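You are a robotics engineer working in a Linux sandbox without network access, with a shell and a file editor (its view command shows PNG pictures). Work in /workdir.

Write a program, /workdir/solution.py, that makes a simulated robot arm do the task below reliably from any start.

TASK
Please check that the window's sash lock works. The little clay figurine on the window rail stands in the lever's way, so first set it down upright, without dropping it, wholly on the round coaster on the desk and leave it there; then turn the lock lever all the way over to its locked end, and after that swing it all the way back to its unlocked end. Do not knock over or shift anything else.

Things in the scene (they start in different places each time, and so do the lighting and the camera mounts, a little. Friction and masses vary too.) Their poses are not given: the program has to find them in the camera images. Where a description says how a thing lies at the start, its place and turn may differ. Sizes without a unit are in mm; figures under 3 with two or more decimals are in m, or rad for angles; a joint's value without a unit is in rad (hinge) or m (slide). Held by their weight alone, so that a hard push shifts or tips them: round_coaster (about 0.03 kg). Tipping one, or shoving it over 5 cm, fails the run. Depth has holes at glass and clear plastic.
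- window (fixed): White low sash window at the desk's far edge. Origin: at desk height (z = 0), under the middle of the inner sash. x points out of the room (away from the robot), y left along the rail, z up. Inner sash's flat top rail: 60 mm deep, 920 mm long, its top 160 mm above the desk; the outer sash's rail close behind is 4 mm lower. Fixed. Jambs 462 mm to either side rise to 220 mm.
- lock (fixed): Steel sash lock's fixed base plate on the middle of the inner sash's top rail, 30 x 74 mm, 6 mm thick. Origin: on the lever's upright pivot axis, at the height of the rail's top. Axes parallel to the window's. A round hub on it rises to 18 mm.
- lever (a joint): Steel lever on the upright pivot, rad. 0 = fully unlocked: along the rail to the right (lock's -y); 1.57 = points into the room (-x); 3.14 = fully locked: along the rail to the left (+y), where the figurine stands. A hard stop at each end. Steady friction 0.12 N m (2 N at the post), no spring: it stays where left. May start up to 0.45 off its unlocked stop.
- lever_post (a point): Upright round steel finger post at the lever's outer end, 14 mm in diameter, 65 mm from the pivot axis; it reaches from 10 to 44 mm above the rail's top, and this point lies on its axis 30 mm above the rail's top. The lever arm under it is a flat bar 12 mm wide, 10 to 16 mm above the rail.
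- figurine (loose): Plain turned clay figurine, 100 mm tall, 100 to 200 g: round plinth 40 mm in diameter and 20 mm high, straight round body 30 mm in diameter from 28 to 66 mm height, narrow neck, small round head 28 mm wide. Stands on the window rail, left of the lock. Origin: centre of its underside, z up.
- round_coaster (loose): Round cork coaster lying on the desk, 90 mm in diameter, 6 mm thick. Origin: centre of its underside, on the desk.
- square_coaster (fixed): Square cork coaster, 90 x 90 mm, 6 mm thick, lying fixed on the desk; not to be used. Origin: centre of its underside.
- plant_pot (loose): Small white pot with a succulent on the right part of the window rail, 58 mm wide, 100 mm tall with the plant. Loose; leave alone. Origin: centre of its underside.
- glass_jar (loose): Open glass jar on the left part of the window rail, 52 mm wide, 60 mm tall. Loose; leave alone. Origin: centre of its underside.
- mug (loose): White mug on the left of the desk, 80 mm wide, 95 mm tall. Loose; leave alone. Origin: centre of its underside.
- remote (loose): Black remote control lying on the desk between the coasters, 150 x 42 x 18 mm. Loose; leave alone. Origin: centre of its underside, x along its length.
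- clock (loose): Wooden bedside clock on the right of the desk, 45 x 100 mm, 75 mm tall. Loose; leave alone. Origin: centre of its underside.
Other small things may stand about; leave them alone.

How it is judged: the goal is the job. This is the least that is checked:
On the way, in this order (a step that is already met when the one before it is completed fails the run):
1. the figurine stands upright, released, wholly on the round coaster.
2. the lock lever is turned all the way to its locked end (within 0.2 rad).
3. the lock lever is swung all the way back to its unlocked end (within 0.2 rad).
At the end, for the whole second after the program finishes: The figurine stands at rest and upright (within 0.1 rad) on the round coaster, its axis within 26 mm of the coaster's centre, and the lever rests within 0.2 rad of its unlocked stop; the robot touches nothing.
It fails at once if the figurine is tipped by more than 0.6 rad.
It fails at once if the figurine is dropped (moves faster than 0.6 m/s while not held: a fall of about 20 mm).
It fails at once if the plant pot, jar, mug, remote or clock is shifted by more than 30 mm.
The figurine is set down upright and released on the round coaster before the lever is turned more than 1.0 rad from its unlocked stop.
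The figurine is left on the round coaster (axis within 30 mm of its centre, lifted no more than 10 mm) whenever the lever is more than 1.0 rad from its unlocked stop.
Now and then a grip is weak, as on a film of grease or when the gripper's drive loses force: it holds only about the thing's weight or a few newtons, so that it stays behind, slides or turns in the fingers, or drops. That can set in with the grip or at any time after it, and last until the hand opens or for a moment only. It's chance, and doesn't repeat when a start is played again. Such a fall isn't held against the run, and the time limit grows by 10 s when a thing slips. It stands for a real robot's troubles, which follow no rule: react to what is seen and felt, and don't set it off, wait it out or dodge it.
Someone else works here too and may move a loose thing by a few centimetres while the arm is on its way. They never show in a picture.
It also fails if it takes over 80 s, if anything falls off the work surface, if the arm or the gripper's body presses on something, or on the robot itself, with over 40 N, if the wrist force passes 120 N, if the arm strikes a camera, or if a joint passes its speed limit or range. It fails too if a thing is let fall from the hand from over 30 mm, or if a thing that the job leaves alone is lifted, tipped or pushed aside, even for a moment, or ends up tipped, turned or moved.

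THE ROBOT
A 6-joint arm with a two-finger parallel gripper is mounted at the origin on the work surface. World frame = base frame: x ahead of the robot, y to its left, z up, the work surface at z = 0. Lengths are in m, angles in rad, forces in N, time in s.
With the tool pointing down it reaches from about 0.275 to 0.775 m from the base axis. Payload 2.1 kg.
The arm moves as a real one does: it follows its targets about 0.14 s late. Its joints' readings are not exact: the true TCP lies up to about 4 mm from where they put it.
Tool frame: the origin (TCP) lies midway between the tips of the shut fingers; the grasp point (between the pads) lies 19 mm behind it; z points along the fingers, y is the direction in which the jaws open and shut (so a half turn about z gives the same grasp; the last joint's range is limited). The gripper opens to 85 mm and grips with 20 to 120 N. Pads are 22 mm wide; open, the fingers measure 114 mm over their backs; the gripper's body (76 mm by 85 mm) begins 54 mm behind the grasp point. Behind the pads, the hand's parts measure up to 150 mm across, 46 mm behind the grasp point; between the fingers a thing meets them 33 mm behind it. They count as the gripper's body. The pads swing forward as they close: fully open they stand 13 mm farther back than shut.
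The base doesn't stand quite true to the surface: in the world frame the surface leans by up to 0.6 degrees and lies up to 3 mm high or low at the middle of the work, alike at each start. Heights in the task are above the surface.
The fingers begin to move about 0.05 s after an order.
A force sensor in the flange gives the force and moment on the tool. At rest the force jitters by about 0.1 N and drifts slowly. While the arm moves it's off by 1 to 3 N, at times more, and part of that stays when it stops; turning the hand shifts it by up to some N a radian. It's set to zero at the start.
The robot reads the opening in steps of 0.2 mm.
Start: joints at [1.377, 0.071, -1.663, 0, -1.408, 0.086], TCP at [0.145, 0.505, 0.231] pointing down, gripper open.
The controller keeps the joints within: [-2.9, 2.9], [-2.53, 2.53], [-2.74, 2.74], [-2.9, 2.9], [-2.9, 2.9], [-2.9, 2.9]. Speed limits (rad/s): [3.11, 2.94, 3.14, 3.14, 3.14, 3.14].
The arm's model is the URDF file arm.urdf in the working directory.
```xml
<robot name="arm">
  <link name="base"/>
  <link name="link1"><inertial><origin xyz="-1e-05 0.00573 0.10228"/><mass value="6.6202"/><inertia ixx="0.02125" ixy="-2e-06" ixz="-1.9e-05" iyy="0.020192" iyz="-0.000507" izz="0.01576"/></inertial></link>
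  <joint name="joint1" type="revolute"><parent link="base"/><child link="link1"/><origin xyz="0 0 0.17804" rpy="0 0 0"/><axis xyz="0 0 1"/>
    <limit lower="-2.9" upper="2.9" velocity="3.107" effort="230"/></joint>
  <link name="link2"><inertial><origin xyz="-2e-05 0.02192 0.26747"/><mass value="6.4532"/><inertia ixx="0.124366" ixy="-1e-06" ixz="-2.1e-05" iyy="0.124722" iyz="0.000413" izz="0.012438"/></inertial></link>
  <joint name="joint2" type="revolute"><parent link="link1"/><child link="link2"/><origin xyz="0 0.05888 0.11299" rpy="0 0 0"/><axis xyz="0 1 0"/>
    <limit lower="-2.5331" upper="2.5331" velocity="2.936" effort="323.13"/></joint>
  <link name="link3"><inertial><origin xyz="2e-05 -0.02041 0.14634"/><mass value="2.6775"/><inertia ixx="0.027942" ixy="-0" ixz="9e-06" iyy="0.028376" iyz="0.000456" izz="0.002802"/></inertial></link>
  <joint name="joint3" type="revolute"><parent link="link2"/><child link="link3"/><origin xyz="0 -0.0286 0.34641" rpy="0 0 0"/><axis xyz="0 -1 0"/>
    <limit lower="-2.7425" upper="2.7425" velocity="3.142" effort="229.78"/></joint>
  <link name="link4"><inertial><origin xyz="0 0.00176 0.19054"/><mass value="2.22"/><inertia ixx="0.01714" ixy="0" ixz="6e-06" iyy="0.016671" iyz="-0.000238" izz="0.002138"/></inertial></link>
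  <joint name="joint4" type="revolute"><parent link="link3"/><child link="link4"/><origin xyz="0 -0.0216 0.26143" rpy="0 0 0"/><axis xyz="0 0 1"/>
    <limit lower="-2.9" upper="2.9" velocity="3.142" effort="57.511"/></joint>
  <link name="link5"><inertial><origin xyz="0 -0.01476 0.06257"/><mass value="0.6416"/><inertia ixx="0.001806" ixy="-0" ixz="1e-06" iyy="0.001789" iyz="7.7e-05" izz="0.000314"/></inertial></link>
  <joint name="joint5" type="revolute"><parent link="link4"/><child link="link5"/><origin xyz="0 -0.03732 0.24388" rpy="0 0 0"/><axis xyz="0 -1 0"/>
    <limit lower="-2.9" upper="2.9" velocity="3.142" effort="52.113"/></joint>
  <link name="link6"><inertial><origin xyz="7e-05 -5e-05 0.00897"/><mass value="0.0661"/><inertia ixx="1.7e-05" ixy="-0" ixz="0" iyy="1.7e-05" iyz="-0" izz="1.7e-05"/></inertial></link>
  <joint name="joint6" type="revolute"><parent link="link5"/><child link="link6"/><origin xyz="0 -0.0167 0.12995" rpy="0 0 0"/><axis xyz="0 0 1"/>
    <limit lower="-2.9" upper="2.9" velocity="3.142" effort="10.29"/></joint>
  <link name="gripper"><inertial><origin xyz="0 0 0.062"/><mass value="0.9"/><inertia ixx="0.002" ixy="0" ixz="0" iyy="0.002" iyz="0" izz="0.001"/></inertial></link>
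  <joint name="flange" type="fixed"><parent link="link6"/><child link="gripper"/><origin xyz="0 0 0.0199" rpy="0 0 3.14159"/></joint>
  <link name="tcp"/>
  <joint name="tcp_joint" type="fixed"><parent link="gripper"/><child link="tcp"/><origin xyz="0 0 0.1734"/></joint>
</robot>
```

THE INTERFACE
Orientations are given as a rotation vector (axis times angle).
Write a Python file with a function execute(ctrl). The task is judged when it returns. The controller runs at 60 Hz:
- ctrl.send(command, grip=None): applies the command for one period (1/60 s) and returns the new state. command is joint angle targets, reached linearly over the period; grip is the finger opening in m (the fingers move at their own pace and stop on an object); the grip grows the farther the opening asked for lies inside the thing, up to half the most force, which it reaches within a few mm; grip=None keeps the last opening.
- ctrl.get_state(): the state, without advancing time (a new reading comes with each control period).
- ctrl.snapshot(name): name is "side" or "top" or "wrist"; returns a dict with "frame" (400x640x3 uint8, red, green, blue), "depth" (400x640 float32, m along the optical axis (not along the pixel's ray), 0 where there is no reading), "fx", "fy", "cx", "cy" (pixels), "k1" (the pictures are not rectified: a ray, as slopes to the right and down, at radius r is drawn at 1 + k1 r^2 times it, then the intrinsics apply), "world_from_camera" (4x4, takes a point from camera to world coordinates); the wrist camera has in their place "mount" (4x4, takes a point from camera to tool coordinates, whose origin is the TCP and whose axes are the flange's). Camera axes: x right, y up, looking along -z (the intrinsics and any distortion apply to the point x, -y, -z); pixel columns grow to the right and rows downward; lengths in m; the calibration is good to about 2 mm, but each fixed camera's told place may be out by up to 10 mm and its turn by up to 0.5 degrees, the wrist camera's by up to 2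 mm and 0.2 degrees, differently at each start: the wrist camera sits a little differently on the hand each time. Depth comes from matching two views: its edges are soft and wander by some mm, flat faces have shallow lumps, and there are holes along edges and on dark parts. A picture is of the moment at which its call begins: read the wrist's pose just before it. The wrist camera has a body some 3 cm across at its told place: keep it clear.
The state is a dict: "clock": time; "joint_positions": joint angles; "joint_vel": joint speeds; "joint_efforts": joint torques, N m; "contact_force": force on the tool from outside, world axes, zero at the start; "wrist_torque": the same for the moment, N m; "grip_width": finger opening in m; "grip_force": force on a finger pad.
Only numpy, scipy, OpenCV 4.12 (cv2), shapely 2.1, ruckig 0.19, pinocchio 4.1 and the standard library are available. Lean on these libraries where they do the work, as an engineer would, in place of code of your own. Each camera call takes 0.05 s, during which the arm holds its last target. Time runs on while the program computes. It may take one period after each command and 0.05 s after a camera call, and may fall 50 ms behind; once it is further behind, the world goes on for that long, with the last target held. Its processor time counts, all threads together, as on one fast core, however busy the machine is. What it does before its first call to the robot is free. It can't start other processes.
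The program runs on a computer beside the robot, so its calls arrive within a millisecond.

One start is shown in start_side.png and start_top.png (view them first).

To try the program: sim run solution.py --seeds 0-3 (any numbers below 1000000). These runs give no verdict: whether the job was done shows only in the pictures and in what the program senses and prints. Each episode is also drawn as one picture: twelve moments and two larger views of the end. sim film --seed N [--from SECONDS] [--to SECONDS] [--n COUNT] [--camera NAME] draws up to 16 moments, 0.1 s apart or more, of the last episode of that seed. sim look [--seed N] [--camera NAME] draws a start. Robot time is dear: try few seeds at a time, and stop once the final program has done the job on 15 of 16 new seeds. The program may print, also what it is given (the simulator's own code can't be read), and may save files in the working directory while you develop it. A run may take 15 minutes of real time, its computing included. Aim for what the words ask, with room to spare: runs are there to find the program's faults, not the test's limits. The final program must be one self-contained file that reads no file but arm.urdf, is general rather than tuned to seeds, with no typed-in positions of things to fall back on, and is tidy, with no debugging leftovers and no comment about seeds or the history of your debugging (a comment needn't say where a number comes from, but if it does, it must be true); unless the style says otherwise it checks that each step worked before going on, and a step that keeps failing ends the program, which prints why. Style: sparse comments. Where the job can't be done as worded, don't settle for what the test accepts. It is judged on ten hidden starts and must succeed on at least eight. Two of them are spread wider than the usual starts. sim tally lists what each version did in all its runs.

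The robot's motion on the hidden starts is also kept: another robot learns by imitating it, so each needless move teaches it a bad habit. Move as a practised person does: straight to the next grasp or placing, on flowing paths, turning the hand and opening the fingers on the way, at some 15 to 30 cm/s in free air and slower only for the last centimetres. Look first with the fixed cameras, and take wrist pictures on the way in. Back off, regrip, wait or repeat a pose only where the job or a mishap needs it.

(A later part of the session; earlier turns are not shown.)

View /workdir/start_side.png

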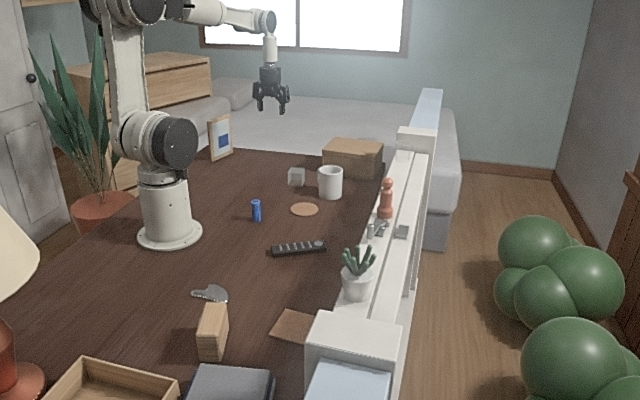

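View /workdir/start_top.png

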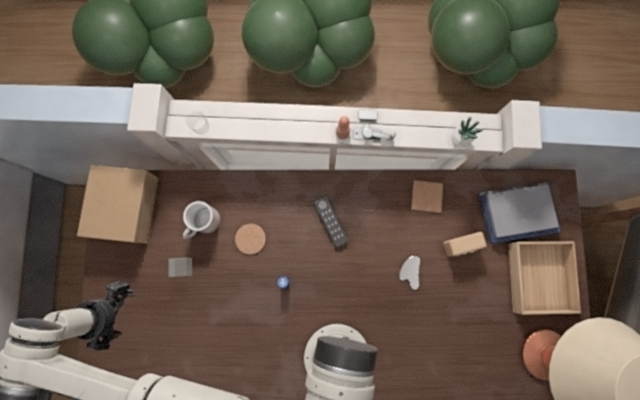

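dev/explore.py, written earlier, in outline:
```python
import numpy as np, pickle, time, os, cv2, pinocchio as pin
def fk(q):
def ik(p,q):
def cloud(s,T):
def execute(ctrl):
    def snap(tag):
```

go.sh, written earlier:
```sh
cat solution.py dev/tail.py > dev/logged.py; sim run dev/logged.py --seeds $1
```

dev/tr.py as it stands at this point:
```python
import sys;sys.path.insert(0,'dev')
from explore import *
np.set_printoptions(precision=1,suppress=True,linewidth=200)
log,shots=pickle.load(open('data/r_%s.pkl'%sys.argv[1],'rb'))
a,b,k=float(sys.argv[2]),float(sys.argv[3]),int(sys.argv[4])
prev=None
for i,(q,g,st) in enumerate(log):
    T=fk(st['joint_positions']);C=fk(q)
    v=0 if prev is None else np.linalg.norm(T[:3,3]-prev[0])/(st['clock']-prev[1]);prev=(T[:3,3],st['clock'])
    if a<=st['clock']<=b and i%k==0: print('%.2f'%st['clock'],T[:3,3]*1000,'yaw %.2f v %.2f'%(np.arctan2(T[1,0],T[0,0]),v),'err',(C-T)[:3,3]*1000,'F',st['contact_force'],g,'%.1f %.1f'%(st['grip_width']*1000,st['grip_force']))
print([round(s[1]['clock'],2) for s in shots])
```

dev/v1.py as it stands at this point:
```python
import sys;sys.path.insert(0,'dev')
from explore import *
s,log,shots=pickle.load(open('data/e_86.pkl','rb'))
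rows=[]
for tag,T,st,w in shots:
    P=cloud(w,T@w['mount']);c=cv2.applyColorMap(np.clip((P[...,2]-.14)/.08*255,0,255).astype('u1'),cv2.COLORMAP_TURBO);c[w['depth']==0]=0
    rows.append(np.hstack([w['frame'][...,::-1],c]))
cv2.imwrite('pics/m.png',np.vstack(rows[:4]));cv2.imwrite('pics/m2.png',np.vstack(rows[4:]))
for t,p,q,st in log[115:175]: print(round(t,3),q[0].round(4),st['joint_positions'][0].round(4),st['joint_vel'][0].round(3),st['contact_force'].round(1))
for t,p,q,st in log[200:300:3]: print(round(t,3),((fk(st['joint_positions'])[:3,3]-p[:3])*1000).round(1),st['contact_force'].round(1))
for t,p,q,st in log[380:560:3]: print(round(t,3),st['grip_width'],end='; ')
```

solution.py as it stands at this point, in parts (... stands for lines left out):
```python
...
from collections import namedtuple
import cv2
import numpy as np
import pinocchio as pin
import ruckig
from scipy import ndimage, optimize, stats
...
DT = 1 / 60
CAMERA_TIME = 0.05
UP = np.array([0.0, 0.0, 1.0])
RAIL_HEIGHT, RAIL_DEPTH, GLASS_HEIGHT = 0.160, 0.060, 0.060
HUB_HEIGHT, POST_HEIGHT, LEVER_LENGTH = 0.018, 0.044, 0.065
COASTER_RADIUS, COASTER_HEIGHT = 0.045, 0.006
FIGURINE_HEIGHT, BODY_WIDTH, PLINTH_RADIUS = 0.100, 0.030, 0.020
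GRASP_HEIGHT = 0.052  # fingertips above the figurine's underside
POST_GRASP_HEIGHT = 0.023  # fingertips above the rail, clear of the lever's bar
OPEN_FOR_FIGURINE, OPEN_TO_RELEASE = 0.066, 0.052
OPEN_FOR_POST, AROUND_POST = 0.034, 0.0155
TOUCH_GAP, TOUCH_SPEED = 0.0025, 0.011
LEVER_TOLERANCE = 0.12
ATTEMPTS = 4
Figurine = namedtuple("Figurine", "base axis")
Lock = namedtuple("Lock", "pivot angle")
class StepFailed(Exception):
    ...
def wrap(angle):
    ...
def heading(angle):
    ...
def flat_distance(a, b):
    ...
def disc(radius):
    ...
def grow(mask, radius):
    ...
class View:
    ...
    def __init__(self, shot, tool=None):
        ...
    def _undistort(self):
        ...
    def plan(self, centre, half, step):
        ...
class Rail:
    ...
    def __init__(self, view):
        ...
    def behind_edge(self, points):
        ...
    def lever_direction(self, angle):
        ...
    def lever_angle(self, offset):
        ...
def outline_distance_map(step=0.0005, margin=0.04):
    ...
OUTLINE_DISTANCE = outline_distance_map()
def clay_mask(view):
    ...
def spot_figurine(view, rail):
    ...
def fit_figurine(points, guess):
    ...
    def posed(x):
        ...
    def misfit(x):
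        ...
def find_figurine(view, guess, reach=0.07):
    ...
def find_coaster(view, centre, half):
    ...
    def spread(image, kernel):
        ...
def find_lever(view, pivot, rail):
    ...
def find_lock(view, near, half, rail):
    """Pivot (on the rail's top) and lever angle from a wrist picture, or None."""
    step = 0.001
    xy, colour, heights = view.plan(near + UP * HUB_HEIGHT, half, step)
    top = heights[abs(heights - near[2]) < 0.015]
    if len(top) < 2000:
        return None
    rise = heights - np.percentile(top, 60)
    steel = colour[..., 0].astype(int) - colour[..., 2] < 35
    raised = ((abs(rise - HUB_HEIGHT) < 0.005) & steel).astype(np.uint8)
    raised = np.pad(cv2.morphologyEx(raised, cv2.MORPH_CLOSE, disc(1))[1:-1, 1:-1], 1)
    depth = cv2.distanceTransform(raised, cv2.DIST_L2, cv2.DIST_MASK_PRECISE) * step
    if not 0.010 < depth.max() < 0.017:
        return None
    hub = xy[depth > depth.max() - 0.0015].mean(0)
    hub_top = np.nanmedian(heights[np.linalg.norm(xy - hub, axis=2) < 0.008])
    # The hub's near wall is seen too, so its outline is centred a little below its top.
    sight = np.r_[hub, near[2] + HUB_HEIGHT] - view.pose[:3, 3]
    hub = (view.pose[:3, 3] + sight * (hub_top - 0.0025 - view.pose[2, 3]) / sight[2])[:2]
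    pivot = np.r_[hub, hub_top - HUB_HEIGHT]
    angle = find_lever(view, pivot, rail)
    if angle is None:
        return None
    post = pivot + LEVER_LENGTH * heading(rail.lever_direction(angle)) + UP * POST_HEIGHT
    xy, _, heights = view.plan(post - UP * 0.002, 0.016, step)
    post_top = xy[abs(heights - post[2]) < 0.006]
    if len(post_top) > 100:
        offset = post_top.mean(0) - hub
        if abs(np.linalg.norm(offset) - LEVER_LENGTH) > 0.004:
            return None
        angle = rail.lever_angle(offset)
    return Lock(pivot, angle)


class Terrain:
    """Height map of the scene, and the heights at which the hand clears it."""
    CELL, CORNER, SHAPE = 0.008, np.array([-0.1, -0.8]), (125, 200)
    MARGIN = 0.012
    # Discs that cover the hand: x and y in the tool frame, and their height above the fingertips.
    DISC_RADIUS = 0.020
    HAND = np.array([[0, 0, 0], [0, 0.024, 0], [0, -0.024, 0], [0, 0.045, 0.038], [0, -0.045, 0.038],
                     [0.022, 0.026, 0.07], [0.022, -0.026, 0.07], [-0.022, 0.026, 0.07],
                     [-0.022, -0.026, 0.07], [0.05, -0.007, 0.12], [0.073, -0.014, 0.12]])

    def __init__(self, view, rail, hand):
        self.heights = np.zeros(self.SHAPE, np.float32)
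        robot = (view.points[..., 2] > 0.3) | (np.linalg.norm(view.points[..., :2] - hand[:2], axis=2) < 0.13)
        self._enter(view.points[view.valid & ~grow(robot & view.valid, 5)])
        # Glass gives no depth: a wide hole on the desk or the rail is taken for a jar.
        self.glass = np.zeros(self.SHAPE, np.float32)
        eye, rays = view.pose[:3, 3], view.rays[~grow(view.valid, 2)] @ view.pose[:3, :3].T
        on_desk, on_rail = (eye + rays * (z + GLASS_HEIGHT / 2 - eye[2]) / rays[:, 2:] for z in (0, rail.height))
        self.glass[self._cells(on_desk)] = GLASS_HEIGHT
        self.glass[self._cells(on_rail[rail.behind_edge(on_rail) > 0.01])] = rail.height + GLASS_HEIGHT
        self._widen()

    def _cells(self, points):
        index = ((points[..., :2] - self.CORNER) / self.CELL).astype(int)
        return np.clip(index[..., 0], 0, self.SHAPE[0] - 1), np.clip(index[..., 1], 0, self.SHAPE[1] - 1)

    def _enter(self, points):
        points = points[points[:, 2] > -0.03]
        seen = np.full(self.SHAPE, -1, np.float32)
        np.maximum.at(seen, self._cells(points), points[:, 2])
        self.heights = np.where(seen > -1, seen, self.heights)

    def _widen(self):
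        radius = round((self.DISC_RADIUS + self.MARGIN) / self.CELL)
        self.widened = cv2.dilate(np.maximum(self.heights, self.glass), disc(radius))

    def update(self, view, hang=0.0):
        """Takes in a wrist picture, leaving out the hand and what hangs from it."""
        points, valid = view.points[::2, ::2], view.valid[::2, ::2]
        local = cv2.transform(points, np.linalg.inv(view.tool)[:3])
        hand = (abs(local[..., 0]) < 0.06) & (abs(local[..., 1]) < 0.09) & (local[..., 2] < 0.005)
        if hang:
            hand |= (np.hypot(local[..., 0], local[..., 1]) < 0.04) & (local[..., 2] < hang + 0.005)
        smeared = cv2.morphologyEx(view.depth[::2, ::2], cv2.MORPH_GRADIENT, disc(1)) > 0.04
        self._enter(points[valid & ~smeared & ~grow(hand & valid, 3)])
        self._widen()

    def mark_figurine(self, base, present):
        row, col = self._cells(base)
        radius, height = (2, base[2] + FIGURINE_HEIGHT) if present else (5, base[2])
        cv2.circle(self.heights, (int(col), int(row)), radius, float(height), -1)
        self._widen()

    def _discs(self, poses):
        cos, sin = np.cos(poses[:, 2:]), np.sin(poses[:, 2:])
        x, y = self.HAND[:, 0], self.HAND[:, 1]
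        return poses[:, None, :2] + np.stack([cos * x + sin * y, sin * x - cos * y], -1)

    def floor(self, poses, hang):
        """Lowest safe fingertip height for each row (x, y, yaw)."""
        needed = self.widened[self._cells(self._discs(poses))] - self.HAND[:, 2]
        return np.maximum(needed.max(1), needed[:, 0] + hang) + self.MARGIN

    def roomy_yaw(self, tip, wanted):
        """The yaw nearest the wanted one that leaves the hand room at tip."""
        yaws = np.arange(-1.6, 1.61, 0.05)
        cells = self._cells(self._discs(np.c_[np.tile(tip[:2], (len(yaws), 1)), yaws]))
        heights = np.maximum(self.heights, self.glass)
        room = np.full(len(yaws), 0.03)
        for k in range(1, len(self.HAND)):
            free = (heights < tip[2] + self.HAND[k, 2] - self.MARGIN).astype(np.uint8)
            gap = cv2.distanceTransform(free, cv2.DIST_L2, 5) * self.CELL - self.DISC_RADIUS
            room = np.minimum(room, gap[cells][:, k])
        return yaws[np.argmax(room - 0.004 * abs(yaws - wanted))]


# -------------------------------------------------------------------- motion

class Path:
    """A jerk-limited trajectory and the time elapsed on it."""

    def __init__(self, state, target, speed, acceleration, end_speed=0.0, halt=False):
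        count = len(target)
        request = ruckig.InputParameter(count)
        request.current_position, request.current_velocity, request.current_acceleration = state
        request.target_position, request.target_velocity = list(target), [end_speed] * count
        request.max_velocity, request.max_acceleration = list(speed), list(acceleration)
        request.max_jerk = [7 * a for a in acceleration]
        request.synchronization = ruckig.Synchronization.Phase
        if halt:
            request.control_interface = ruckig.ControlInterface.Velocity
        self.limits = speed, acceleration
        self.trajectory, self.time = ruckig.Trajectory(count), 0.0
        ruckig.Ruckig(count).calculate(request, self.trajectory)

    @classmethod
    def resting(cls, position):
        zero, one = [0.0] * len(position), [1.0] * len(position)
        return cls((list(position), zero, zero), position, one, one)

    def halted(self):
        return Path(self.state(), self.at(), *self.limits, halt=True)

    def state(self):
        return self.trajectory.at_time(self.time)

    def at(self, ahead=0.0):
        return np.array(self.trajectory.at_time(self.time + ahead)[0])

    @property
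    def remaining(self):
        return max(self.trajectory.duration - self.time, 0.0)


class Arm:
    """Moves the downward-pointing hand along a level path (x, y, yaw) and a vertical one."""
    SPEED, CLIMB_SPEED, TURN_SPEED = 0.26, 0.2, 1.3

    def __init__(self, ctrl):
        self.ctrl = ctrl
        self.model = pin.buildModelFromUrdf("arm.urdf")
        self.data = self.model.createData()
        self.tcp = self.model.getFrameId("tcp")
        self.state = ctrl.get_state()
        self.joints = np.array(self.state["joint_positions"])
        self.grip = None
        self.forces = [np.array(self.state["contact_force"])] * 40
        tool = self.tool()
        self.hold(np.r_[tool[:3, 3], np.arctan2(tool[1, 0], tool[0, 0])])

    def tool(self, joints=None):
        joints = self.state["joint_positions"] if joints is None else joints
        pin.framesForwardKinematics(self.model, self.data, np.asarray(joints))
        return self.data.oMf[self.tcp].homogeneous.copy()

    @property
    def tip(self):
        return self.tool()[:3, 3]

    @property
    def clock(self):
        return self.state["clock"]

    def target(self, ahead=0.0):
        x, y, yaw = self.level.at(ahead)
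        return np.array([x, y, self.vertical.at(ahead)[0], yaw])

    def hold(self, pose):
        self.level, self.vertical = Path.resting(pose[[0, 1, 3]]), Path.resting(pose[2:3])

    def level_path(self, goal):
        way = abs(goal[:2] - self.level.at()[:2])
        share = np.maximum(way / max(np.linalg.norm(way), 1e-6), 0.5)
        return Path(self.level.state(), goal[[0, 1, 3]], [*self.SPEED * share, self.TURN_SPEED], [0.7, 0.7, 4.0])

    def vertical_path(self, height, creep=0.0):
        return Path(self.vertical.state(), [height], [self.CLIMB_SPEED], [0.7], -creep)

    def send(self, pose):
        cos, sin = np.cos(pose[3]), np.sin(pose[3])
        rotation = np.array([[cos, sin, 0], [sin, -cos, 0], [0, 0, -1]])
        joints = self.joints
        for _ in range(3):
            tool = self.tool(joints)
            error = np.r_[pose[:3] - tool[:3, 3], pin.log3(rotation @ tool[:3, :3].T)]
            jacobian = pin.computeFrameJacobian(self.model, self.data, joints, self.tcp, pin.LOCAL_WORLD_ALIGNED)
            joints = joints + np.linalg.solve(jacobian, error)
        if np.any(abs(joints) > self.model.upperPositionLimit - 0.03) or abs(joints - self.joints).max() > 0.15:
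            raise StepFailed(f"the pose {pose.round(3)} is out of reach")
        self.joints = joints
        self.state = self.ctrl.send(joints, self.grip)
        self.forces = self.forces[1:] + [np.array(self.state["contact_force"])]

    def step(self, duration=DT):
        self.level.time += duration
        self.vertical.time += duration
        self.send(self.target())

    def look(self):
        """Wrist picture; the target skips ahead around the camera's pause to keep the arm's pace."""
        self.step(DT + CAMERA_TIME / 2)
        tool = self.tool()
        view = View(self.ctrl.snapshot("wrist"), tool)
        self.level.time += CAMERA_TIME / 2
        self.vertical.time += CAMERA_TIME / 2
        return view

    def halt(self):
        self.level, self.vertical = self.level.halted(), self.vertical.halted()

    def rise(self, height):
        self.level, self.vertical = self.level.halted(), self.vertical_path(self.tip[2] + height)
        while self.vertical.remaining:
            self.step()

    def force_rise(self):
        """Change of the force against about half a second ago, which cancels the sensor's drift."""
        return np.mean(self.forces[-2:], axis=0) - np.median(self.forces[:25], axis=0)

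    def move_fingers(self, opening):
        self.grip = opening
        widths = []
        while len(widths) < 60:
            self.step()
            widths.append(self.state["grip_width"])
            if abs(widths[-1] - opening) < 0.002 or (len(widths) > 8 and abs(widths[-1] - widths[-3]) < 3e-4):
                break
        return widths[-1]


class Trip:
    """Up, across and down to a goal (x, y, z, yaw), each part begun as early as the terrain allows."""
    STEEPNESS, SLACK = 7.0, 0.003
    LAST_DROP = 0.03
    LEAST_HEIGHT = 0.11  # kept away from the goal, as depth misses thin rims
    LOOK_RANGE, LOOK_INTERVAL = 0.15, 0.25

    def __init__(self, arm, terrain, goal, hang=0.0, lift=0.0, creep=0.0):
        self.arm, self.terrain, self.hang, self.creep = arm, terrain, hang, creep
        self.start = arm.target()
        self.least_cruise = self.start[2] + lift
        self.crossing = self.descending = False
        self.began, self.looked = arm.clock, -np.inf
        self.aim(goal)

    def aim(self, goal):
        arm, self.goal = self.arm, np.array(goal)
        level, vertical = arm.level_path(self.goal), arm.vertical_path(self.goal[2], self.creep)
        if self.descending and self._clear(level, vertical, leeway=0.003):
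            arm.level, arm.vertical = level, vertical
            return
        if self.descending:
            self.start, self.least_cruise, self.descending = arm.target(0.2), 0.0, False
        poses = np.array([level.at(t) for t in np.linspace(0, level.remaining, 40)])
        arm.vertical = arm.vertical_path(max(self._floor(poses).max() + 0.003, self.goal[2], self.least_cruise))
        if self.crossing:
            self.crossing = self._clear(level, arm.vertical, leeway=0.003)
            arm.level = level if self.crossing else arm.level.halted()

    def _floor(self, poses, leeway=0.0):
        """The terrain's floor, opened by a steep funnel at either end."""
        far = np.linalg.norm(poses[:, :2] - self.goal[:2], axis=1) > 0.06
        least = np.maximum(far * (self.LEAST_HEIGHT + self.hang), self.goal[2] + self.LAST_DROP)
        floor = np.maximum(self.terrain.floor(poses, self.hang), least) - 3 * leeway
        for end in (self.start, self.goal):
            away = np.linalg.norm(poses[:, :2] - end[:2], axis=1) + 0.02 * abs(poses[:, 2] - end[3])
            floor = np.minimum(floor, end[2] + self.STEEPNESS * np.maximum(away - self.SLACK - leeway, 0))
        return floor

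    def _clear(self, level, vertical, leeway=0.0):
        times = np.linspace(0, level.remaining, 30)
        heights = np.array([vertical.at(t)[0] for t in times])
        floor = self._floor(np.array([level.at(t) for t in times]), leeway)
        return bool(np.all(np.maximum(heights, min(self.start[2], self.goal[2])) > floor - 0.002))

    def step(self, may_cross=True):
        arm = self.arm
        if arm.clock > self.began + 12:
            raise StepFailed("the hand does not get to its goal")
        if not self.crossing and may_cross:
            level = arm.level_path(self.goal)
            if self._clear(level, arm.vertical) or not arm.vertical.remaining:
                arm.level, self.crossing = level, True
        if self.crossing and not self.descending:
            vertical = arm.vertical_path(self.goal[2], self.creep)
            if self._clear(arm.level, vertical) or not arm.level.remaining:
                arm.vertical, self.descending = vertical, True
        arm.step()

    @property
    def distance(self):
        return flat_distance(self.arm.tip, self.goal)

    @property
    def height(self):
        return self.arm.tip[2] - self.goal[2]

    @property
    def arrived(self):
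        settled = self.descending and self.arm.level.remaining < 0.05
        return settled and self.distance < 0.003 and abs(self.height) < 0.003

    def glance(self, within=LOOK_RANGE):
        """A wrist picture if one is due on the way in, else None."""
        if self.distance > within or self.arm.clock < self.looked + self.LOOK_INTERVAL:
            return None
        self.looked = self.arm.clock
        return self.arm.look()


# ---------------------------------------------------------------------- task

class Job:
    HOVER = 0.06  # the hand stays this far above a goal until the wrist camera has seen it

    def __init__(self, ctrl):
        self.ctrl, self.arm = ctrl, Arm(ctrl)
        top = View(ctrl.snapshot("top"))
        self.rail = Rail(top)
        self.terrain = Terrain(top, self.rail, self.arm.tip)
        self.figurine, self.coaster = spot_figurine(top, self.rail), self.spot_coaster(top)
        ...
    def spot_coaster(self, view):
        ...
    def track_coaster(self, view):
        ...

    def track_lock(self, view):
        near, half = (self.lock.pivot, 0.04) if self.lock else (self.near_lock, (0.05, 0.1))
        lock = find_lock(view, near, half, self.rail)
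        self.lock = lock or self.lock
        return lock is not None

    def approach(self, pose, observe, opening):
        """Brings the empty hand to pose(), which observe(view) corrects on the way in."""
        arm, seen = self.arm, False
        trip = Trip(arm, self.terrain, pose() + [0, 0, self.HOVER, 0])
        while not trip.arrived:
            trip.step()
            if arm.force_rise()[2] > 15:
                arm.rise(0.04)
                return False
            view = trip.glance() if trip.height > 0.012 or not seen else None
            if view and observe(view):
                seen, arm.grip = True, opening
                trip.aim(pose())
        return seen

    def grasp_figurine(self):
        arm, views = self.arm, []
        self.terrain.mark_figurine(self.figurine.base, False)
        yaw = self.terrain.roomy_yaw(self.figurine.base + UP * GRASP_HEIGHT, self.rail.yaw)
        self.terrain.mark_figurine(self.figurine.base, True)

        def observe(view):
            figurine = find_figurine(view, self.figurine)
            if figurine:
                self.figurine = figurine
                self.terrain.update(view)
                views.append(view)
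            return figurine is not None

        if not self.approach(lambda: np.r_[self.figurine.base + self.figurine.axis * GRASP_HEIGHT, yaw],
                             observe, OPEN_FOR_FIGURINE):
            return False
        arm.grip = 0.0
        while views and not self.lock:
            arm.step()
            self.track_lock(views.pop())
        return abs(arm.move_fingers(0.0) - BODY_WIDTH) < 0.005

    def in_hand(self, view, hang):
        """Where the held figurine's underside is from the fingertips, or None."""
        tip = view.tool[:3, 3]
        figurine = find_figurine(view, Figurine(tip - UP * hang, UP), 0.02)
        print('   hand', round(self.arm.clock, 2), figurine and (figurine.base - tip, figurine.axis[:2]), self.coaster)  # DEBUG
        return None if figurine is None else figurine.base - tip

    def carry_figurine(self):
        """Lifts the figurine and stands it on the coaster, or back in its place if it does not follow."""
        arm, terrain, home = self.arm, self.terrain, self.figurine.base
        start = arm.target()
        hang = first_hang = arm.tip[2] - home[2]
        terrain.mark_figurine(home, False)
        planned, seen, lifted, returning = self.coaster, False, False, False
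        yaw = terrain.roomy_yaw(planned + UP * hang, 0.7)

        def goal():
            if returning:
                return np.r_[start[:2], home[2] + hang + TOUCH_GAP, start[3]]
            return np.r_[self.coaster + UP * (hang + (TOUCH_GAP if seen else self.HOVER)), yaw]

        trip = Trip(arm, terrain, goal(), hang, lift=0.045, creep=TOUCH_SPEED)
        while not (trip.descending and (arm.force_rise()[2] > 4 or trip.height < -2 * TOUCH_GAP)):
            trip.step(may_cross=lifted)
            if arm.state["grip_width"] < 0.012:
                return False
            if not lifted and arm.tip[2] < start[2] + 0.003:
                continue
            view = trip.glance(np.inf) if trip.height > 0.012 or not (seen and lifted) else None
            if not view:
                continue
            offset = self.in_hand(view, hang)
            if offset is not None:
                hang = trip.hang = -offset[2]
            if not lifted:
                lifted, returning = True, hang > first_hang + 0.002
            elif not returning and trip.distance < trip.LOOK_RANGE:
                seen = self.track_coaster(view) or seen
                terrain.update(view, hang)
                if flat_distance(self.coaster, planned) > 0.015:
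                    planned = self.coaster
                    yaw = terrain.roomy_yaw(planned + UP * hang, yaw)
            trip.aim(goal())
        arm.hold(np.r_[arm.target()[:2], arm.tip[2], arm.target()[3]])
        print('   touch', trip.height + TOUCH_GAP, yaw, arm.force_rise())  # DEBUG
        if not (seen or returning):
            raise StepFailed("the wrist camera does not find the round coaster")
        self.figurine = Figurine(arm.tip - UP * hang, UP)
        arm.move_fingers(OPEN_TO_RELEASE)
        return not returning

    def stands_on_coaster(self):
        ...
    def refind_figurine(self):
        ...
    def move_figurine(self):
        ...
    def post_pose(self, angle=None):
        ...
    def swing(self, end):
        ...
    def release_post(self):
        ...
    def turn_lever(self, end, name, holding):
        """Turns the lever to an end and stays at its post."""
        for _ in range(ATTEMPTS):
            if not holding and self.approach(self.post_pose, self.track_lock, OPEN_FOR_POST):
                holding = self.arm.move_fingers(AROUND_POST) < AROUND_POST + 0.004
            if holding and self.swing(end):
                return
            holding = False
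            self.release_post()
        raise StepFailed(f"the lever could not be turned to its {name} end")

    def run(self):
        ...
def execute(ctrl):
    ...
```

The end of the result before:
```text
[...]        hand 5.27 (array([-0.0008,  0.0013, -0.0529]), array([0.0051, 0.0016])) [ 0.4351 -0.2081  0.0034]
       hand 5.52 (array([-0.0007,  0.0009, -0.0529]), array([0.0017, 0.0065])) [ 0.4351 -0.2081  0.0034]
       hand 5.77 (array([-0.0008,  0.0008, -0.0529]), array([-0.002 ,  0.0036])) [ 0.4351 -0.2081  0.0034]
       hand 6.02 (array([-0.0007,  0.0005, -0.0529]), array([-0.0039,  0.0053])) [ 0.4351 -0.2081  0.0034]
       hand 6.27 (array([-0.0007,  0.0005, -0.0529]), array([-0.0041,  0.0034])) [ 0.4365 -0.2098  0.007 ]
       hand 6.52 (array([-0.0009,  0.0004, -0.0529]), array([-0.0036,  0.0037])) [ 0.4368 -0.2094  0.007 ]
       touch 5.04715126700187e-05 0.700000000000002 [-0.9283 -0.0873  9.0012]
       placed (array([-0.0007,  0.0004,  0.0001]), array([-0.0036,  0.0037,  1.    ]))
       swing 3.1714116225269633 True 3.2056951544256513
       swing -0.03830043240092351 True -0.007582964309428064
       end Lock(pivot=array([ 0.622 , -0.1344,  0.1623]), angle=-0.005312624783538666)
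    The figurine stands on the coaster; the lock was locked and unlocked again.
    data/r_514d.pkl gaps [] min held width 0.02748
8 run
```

```bash
cd /workdir; cat > dev/plot.py <<'E'
import sys;sys.path.insert(0,'dev')
from explore import *
ims=[]
for n in sys.argv[2:]:
    log,shots=pickle.load(open('data/r_%s.pkl'%n,'rb'));TM=float(sys.argv[1])
    t=np.array([l[2]['clock'] for l in log]);T=np.array([fk(l[2]['joint_positions']) for l in log]);p=T[:,:3,3]
    v=np.r_[0,np.linalg.norm(np.diff(p,axis=0),axis=1)/np.diff(t)];vh=np.r_[0,np.linalg.norm(np.diff(p[:,:2],axis=0),axis=1)/np.diff(t)]
    im=np.full((240,1600,3),255,'u1')
    for s in shots: x=int(s[1]['clock']/TM*1600);cv2.line(im,(x,225),(x,240),(0,0,0))
    for k in range(int(TM)): cv2.putText(im,str(k),(int(k/TM*1600),12),0,.4,(0,0,0))
    for y in(0,.1,.2,.3): cv2.line(im,(0,int(230-y*600)),(1600,int(230-y*600)),(220,220,220))
    for y,c in((v,(0,0,255)),(vh,(200,150,255)),(p[:,2],(255,0,0)),(np.array([l[2]['grip_width'] for l in log]),(0,150,0)),(.15+.08*np.arctan2(T[:,1,0],T[:,0,0]),(150,150,150))):
        cv2.polylines(im,[np.c_[t/TM*1600,230-y*600].astype('i4')],False,c,1,cv2.LINE_AA)
    cv2.putText(im,n,(1520,40),0,.7,(0,0,0));ims.append(im)
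cv2.imwrite('pics/m.png',np.vstack(ims))
E
python3 dev/plot.py 18 3024 6f0e f83b 460a fe3e 514d
```

View /workdir/pics/m.png

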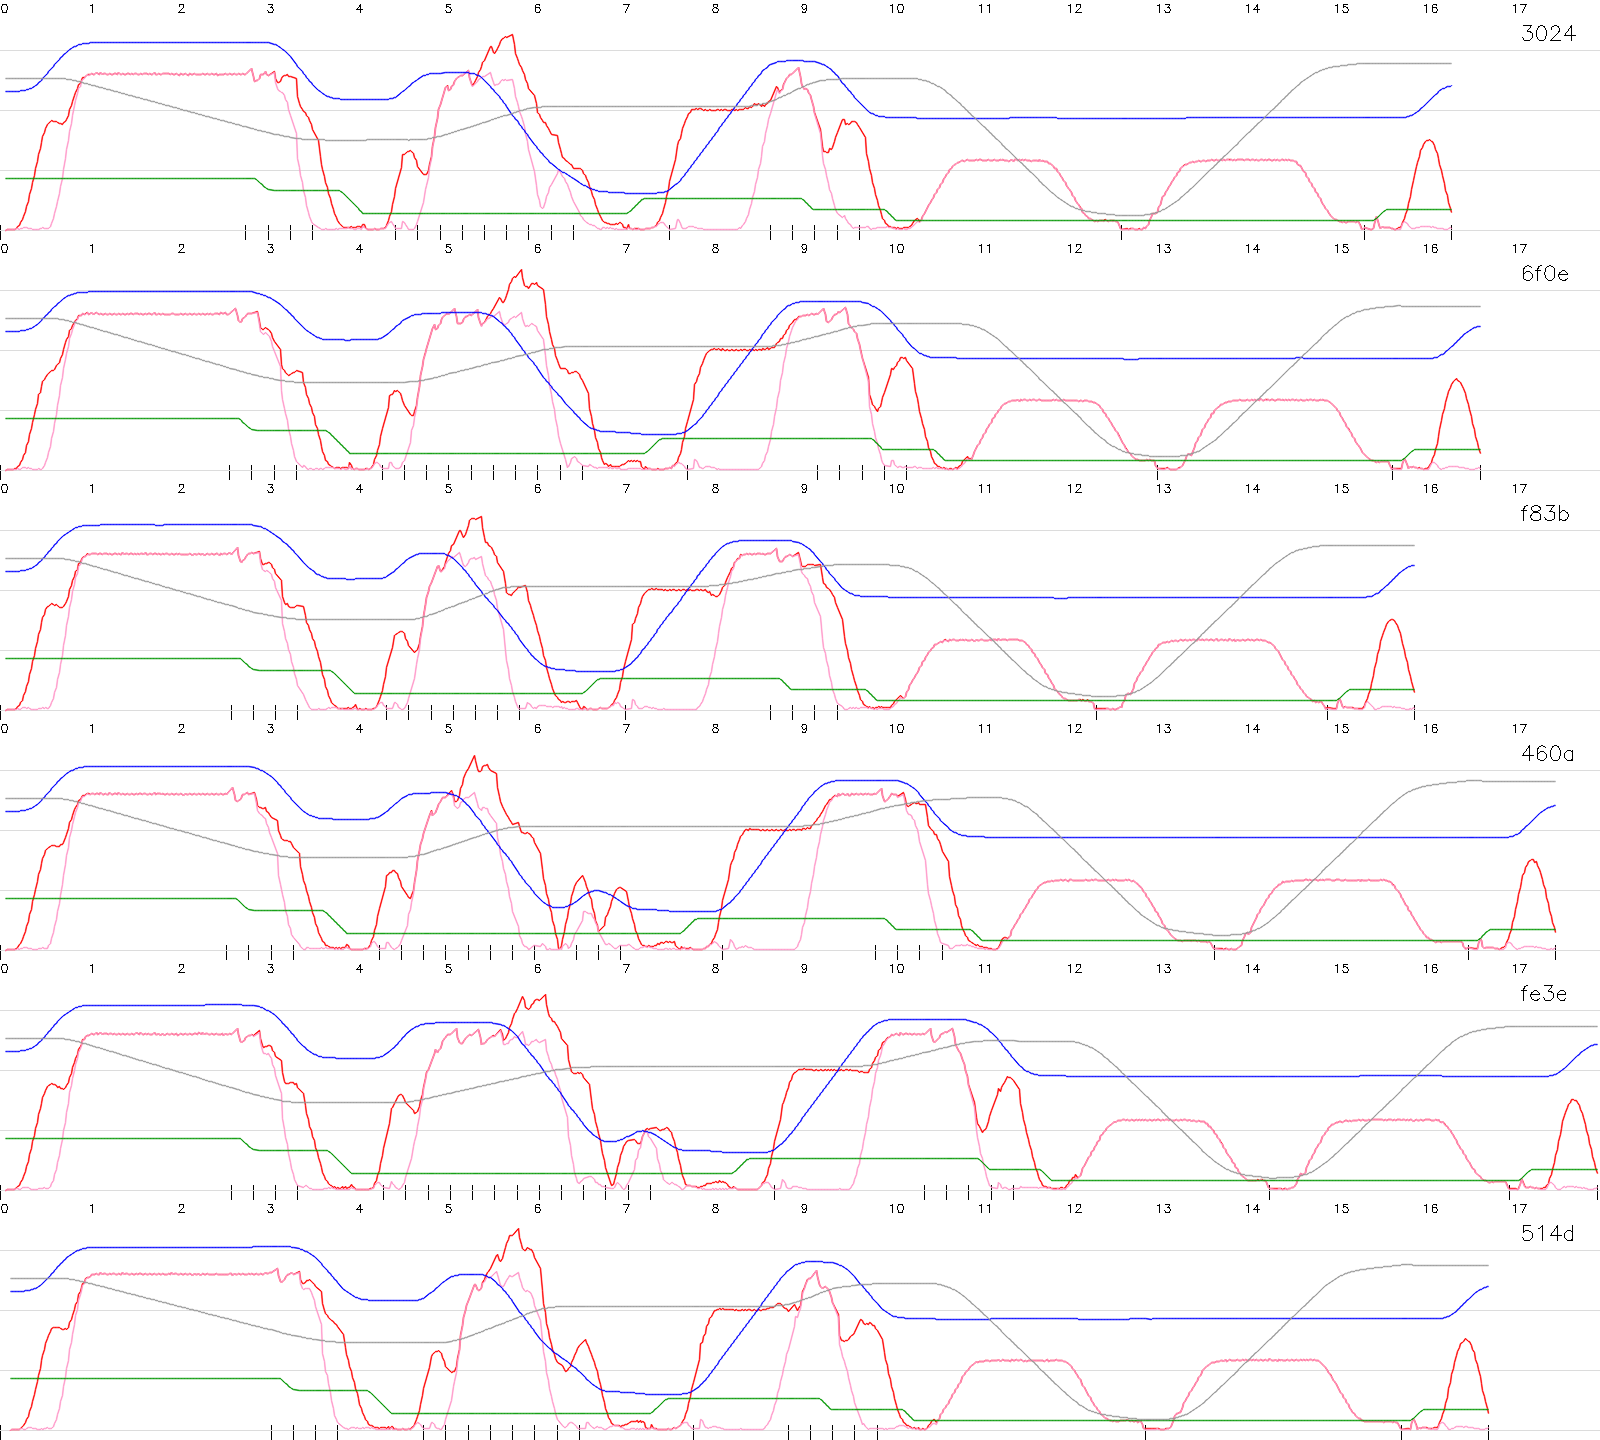

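```bash
cd /workdir; python3 - <<'E'
s=open('solution.py').read()
def rep(a,b):
    global s
    assert a in s,a
    s=s.replace(a,b)
a=s.index("class Trip:");b=s.index("    def _clear(")
s=s[:a]+'''class Trip:
    """Up, across and down to a goal (x, y, z, yaw), each part begun as early as the terrain allows.

    The hand stops short by hover until that is cleared, and with creep it goes on down at that speed.
    """
    STEEPNESS, SLACK = 7.0, 0.003
    LEAST_HEIGHT = 0.11  # kept away from the goal, as depth misses thin rims
    LOOK_RANGE, LOOK_INTERVAL = 0.15, 0.25

    def __init__(self, arm, terrain, goal, hover, hang=0.0, lift=0.0, creep=0.0):
        self.arm, self.terrain, self.hover, self.hang, self.creep = arm, terrain, hover, hang, creep
        self.start = arm.target()
        self.least_cruise, self.last_drop = self.start[2] + lift, 0.03
        self.crossing = self.descending = False
        self.began, self.looked = arm.clock, -np.inf
        self.aim(goal)

    def aim(self, goal):
        arm, self.goal = self.arm, np.array(goal)
        level, vertical = arm.level_path(self.goal), self._descent()
        if self.descending and self._clear(level, vertical, leeway=0.002):
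            arm.level, arm.vertical = level, vertical
            return
        if self.descending:
            self.start, self.least_cruise, self.last_drop = arm.target(0.2), 0.0, 0.0
            self.descending = False
        poses = np.array([level.at(t) for t in np.linspace(0, level.remaining, 40)])
        cruise = max(self._floor(poses).max() + 0.003, self.goal[2] + self.hover, self.least_cruise)
        arm.vertical = arm.vertical_path(cruise)
        if self.crossing:
            self.crossing = self._clear(level, arm.vertical, leeway=0.002)
            arm.level = level if self.crossing else arm.level.halted()

    def _descent(self):
        return self.arm.vertical_path(self.goal[2] + self.hover, 0.0 if self.hover else self.creep)

    def _floor(self, poses, leeway=0.0):
        """The terrain's floor, opened by a steep funnel at either end."""
        far = np.linalg.norm(poses[:, :2] - self.goal[:2], axis=1) > 0.06
        least = np.where(far, self.LEAST_HEIGHT + self.hang, self.goal[2] + self.last_drop)
        floor = np.maximum(self.terrain.floor(poses, self.hang), least) - 2 * leeway
        for end in (self.start, self.goal):
            away = np.linalg.norm(poses[:, :2] - end[:2], axis=1) + 0.02 * abs(poses[:, 2] - end[3])
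            floor = np.minimum(floor, end[2] + self.STEEPNESS * np.maximum(away - self.SLACK - leeway, 0))
        return floor

'''+s[b:]
rep("""            vertical = arm.vertical_path(self.goal[2], self.creep)
            if""","""            vertical = self._descent()
            if""")
rep("abs(self.height) < 0.003","abs(self.height - self.hover) < 0.003")
rep("    HOVER = 0.06  # the hand stays this far above a goal until the wrist camera has seen it\n\n","")
rep('''    def approach(self, pose, observe, opening):
        """Brings the empty hand to pose(), which observe(view) corrects on the way in."""
        arm, seen = self.arm, False
        trip = Trip(arm, self.terrain, pose() + [0, 0, self.HOVER, 0])''','''    def approach(self, pose, observe, opening, hover):
        """Brings the empty hand to pose(), which observe(view) must confirm on the way in."""
        arm = self.arm
        trip = Trip(arm, self.terrain, pose(), hover)''')
rep('''if trip.height > 0.012 or not seen else None
            if view and observe(view):
                seen, arm.grip = True, opening
                trip.aim(pose())
        return seen''','''if trip.height > 0.012 else None
            if view and observe(view):
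                trip.hover, arm.grip = 0.0, opening
                trip.aim(pose())
        return not trip.hover''')
rep("observe, OPEN_FOR_FIGURINE):","observe, OPEN_FOR_FIGURINE, hover=0.06):")
rep("self.track_lock, OPEN_FOR_POST):","self.track_lock, OPEN_FOR_POST, hover=0.04):")
rep("planned, seen, lifted, returning = self.coaster, False, False, False","planned, lifted, returning = self.coaster, False, False")
rep("(hang + (TOUCH_GAP if seen else self.HOVER))","(hang + TOUCH_GAP)")
rep("goal(), hang, lift=0.045","goal(), hover=0.04, hang=hang, lift=0.045")
rep("trip.height > 0.012 or not (seen and lifted)","trip.height > 0.012 or not lifted")
rep("""                seen = self.track_coaster(view) or seen
""","""                if self.track_coaster(view):
                    trip.hover = 0.0
                elif trip.hover and trip.arrived:
                    raise StepFailed("the wrist camera does not find the round coaster")
""")
rep("""        if not (seen or returning):
            raise StepFailed("the wrist camera does not find the round coaster")
""","")
rep("""hang > first_hang + 0.002
""","""hang > first_hang + 0.002
                trip.hover *= not returning
""")
rep("""        print('   hand', round""","""        if figurine is None or abs(figurine.base[2] - tip[2] + 0.053) > 0.0015 or figurine.axis[2] < 0.999: print('   hand', round""")
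open('solution.py','w').write(s)
E
sh dev/go.sh 8-19 | grep -v -E "drawn|touch|swing|  end" | cut -c1-230
```

```text
seed 8: ran (17.42 s)
  peaks (forces smoothed over 0.04 s; joint_speed as a share of its limit): {'wrist_N': 15.02, 'joint_speed': 0.62}; upsets: ['round_coaster was moved 16 mm at 5.1 s']
  printed:
       placed (array([0.0001, 0.0003, 0.0001]), array([-0.0019, -0.0019,  1.    ]))
    The figurine stands on the coaster; the lock was locked and unlocked again.
    data/r_460a.pkl gaps [] min held width 0.027251
seed 9: ran (18.02 s, 0.06 s of it while the program computed)
  peaks (forces smoothed over 0.04 s; joint_speed as a share of its limit): {'wrist_N': 11.56, 'joint_speed': 0.62}; upsets: ['round_coaster was moved 22 mm at 5.7 s']
  printed:
       placed (array([-0.001 , -0.0001, -0.0004]), array([ 0.0029, -0.0097,  0.9999]))
    The figurine stands on the coaster; the lock was locked and unlocked again.
    data/r_fe3e.pkl gaps [] min held width 0.027251
seed 10: ran (16.97 s)
  peaks (forces smoothed over 0.04 s; joint_speed as a share of its limit): {'wrist_N': 13.44, 'joint_speed': 0.62}
  printed:
       placed (array([-0.0008,  0.0003,  0.0002]), array([-0.0044, -0.0025,  1.    ]))
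    The figurine stands on the coaster; the lock was locked and unlocked again.
    data/r_514d.pkl gaps [] min held width 0.02748
seed 11: ran (16.52 s)
  peaks (forces smoothed over 0.04 s; joint_speed as a share of its limit): {'wrist_N': 16.04, 'joint_speed': 0.62}
  printed:
       placed (array([ 0.    , -0.0012, -0.0002]), array([-0.0005,  0.0041,  1.    ]))
    The figurine stands on the coaster; the lock was locked and unlocked again.
    data/r_cb23.pkl gaps [] min held width 0.027251
seed 12: ran (16.4 s)
  peaks (forces smoothed over 0.04 s; joint_speed as a share of its limit): {'wrist_N': 14.81, 'joint_speed': 0.62}
  printed:
       placed (array([-0.    , -0.001 ,  0.0003]), array([-0.0022, -0.0004,  1.    ]))
    The figurine stands on the coaster; the lock was locked and unlocked again.
    data/r_0605.pkl gaps [] min held width 0.027251
seed 13: ran (15.93 s)
  peaks (forces smoothed over 0.04 s; joint_speed as a share of its limit): {'wrist_N': 12.99, 'joint_speed': 0.62}; upsets: ['round_coaster was moved 32 mm at 4.5 s']
  printed:
       placed (array([ 0.    , -0.0005,  0.0003]), array([ 0.0014, -0.0049,  1.    ]))
    The figurine stands on the coaster; the lock was locked and unlocked again.
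    data/r_2000.pkl gaps [] min held width 0.027251
seed 14: ran (18.12 s)
  peaks (forces smoothed over 0.04 s; joint_speed as a share of its limit): {'wrist_N': 15.34, 'joint_speed': 0.62}
  printed:
       placed (array([0.0004, 0.    , 0.    ]), array([ 0.001 , -0.0059,  1.    ]))
    The figurine stands on the coaster; the lock was locked and unlocked again.
    data/r_3839.pkl gaps [] min held width 0.027251
seed 15: ran (18.08 s)
  peaks (forces smoothed over 0.04 s; joint_speed as a share of its limit): {'wrist_N': 14.84, 'joint_speed': 0.62}
  printed:
       placed (array([-0.0017,  0.0012,  0.    ]), array([ 0.0083, -0.0019,  1.    ]))
    The figurine stands on the coaster; the lock was locked and unlocked again.
    data/r_55a1.pkl gaps [] min held width 0.027251
seed 16: ran (17.58 s, 0.05 s of it while the program computed)
  peaks (forces smoothed over 0.04 s; joint_speed as a share of its limit): {'wrist_N': 14.25, 'joint_speed': 0.62}; upsets: ['round_coaster was moved 20 mm at 5.3 s']
  printed:
       placed (array([-0.0006,  0.0001, -0.0002]), array([-0.0001, -0.002 ,  1.    ]))
    The figurine stands on the coaster; the lock was locked and unlocked again.
    data/r_be76.pkl gaps [] min held width 0.027022
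seed 17: ran (16.63 s)
  peaks (forces smoothed over 0.04 s; joint_speed as a share of its limit): {'wrist_N': 16.2, 'joint_speed': 0.62}
  printed:
       placed (array([-0.0003, -0.0005,  0.0005]), array([ 0.0004, -0.0026,  1.    ]))
    The figurine stands on the coaster; the lock was locked and unlocked again.
    data/r_b1b7.pkl gaps [] min held width 0.027251
seed 18: ran (17.92 s)
  peaks (forces smoothed over 0.04 s; joint_speed as a share of its limit): {'wrist_N': 15.03, 'joint_speed': 0.62}; upsets: ['round_coaster was moved 35 mm at 6.0 s']
  printed:
       hand 5.53 (array([ 0.0002, -0.0007, -0.0546]), array([-0.0038,  0.0085])) [ 0.3898 -0.2645 -0.0059]
       hand 5.78 (array([ 0.0004, -0.0007, -0.0546]), array([-0.0058,  0.0096])) [ 0.3898 -0.2645 -0.0059]
       hand 6.03 (array([ 0.0001, -0.0003, -0.0546]), array([-0.0009,  0.0021])) [ 0.3856 -0.2718  0.0086]
       hand 6.28 (array([ 0.0002, -0.0005, -0.0547]), array([-0.0017,  0.0053])) [ 0.4162 -0.2532  0.0092]
       hand 6.53 (array([ 0.0002, -0.0003, -0.0547]), array([0.0003, 0.0055])) [ 0.4172 -0.2545  0.0093]
       placed (array([ 0.0005, -0.0011,  0.    ]), array([-0.0016,  0.0045,  1.    ]))
    The figurine stands on the coaster; the lock was locked and unlocked again.
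    data/r_1f36.pkl gaps [] min held width 0.027022
seed 19: ran (16.4 s)
  peaks (forces smoothed over 0.04 s; joint_speed as a share of its limit): {'wrist_N': 16.01, 'joint_speed': 0.62}
  printed:
       placed (array([-0.0012,  0.0012,  0.0002]), array([ 0.004 , -0.0031,  1.    ]))
    The figurine stands on the coaster; the lock was locked and unlocked again.
    data/r_60ea.pkl gaps [] min held width 0.027251
12 run
```

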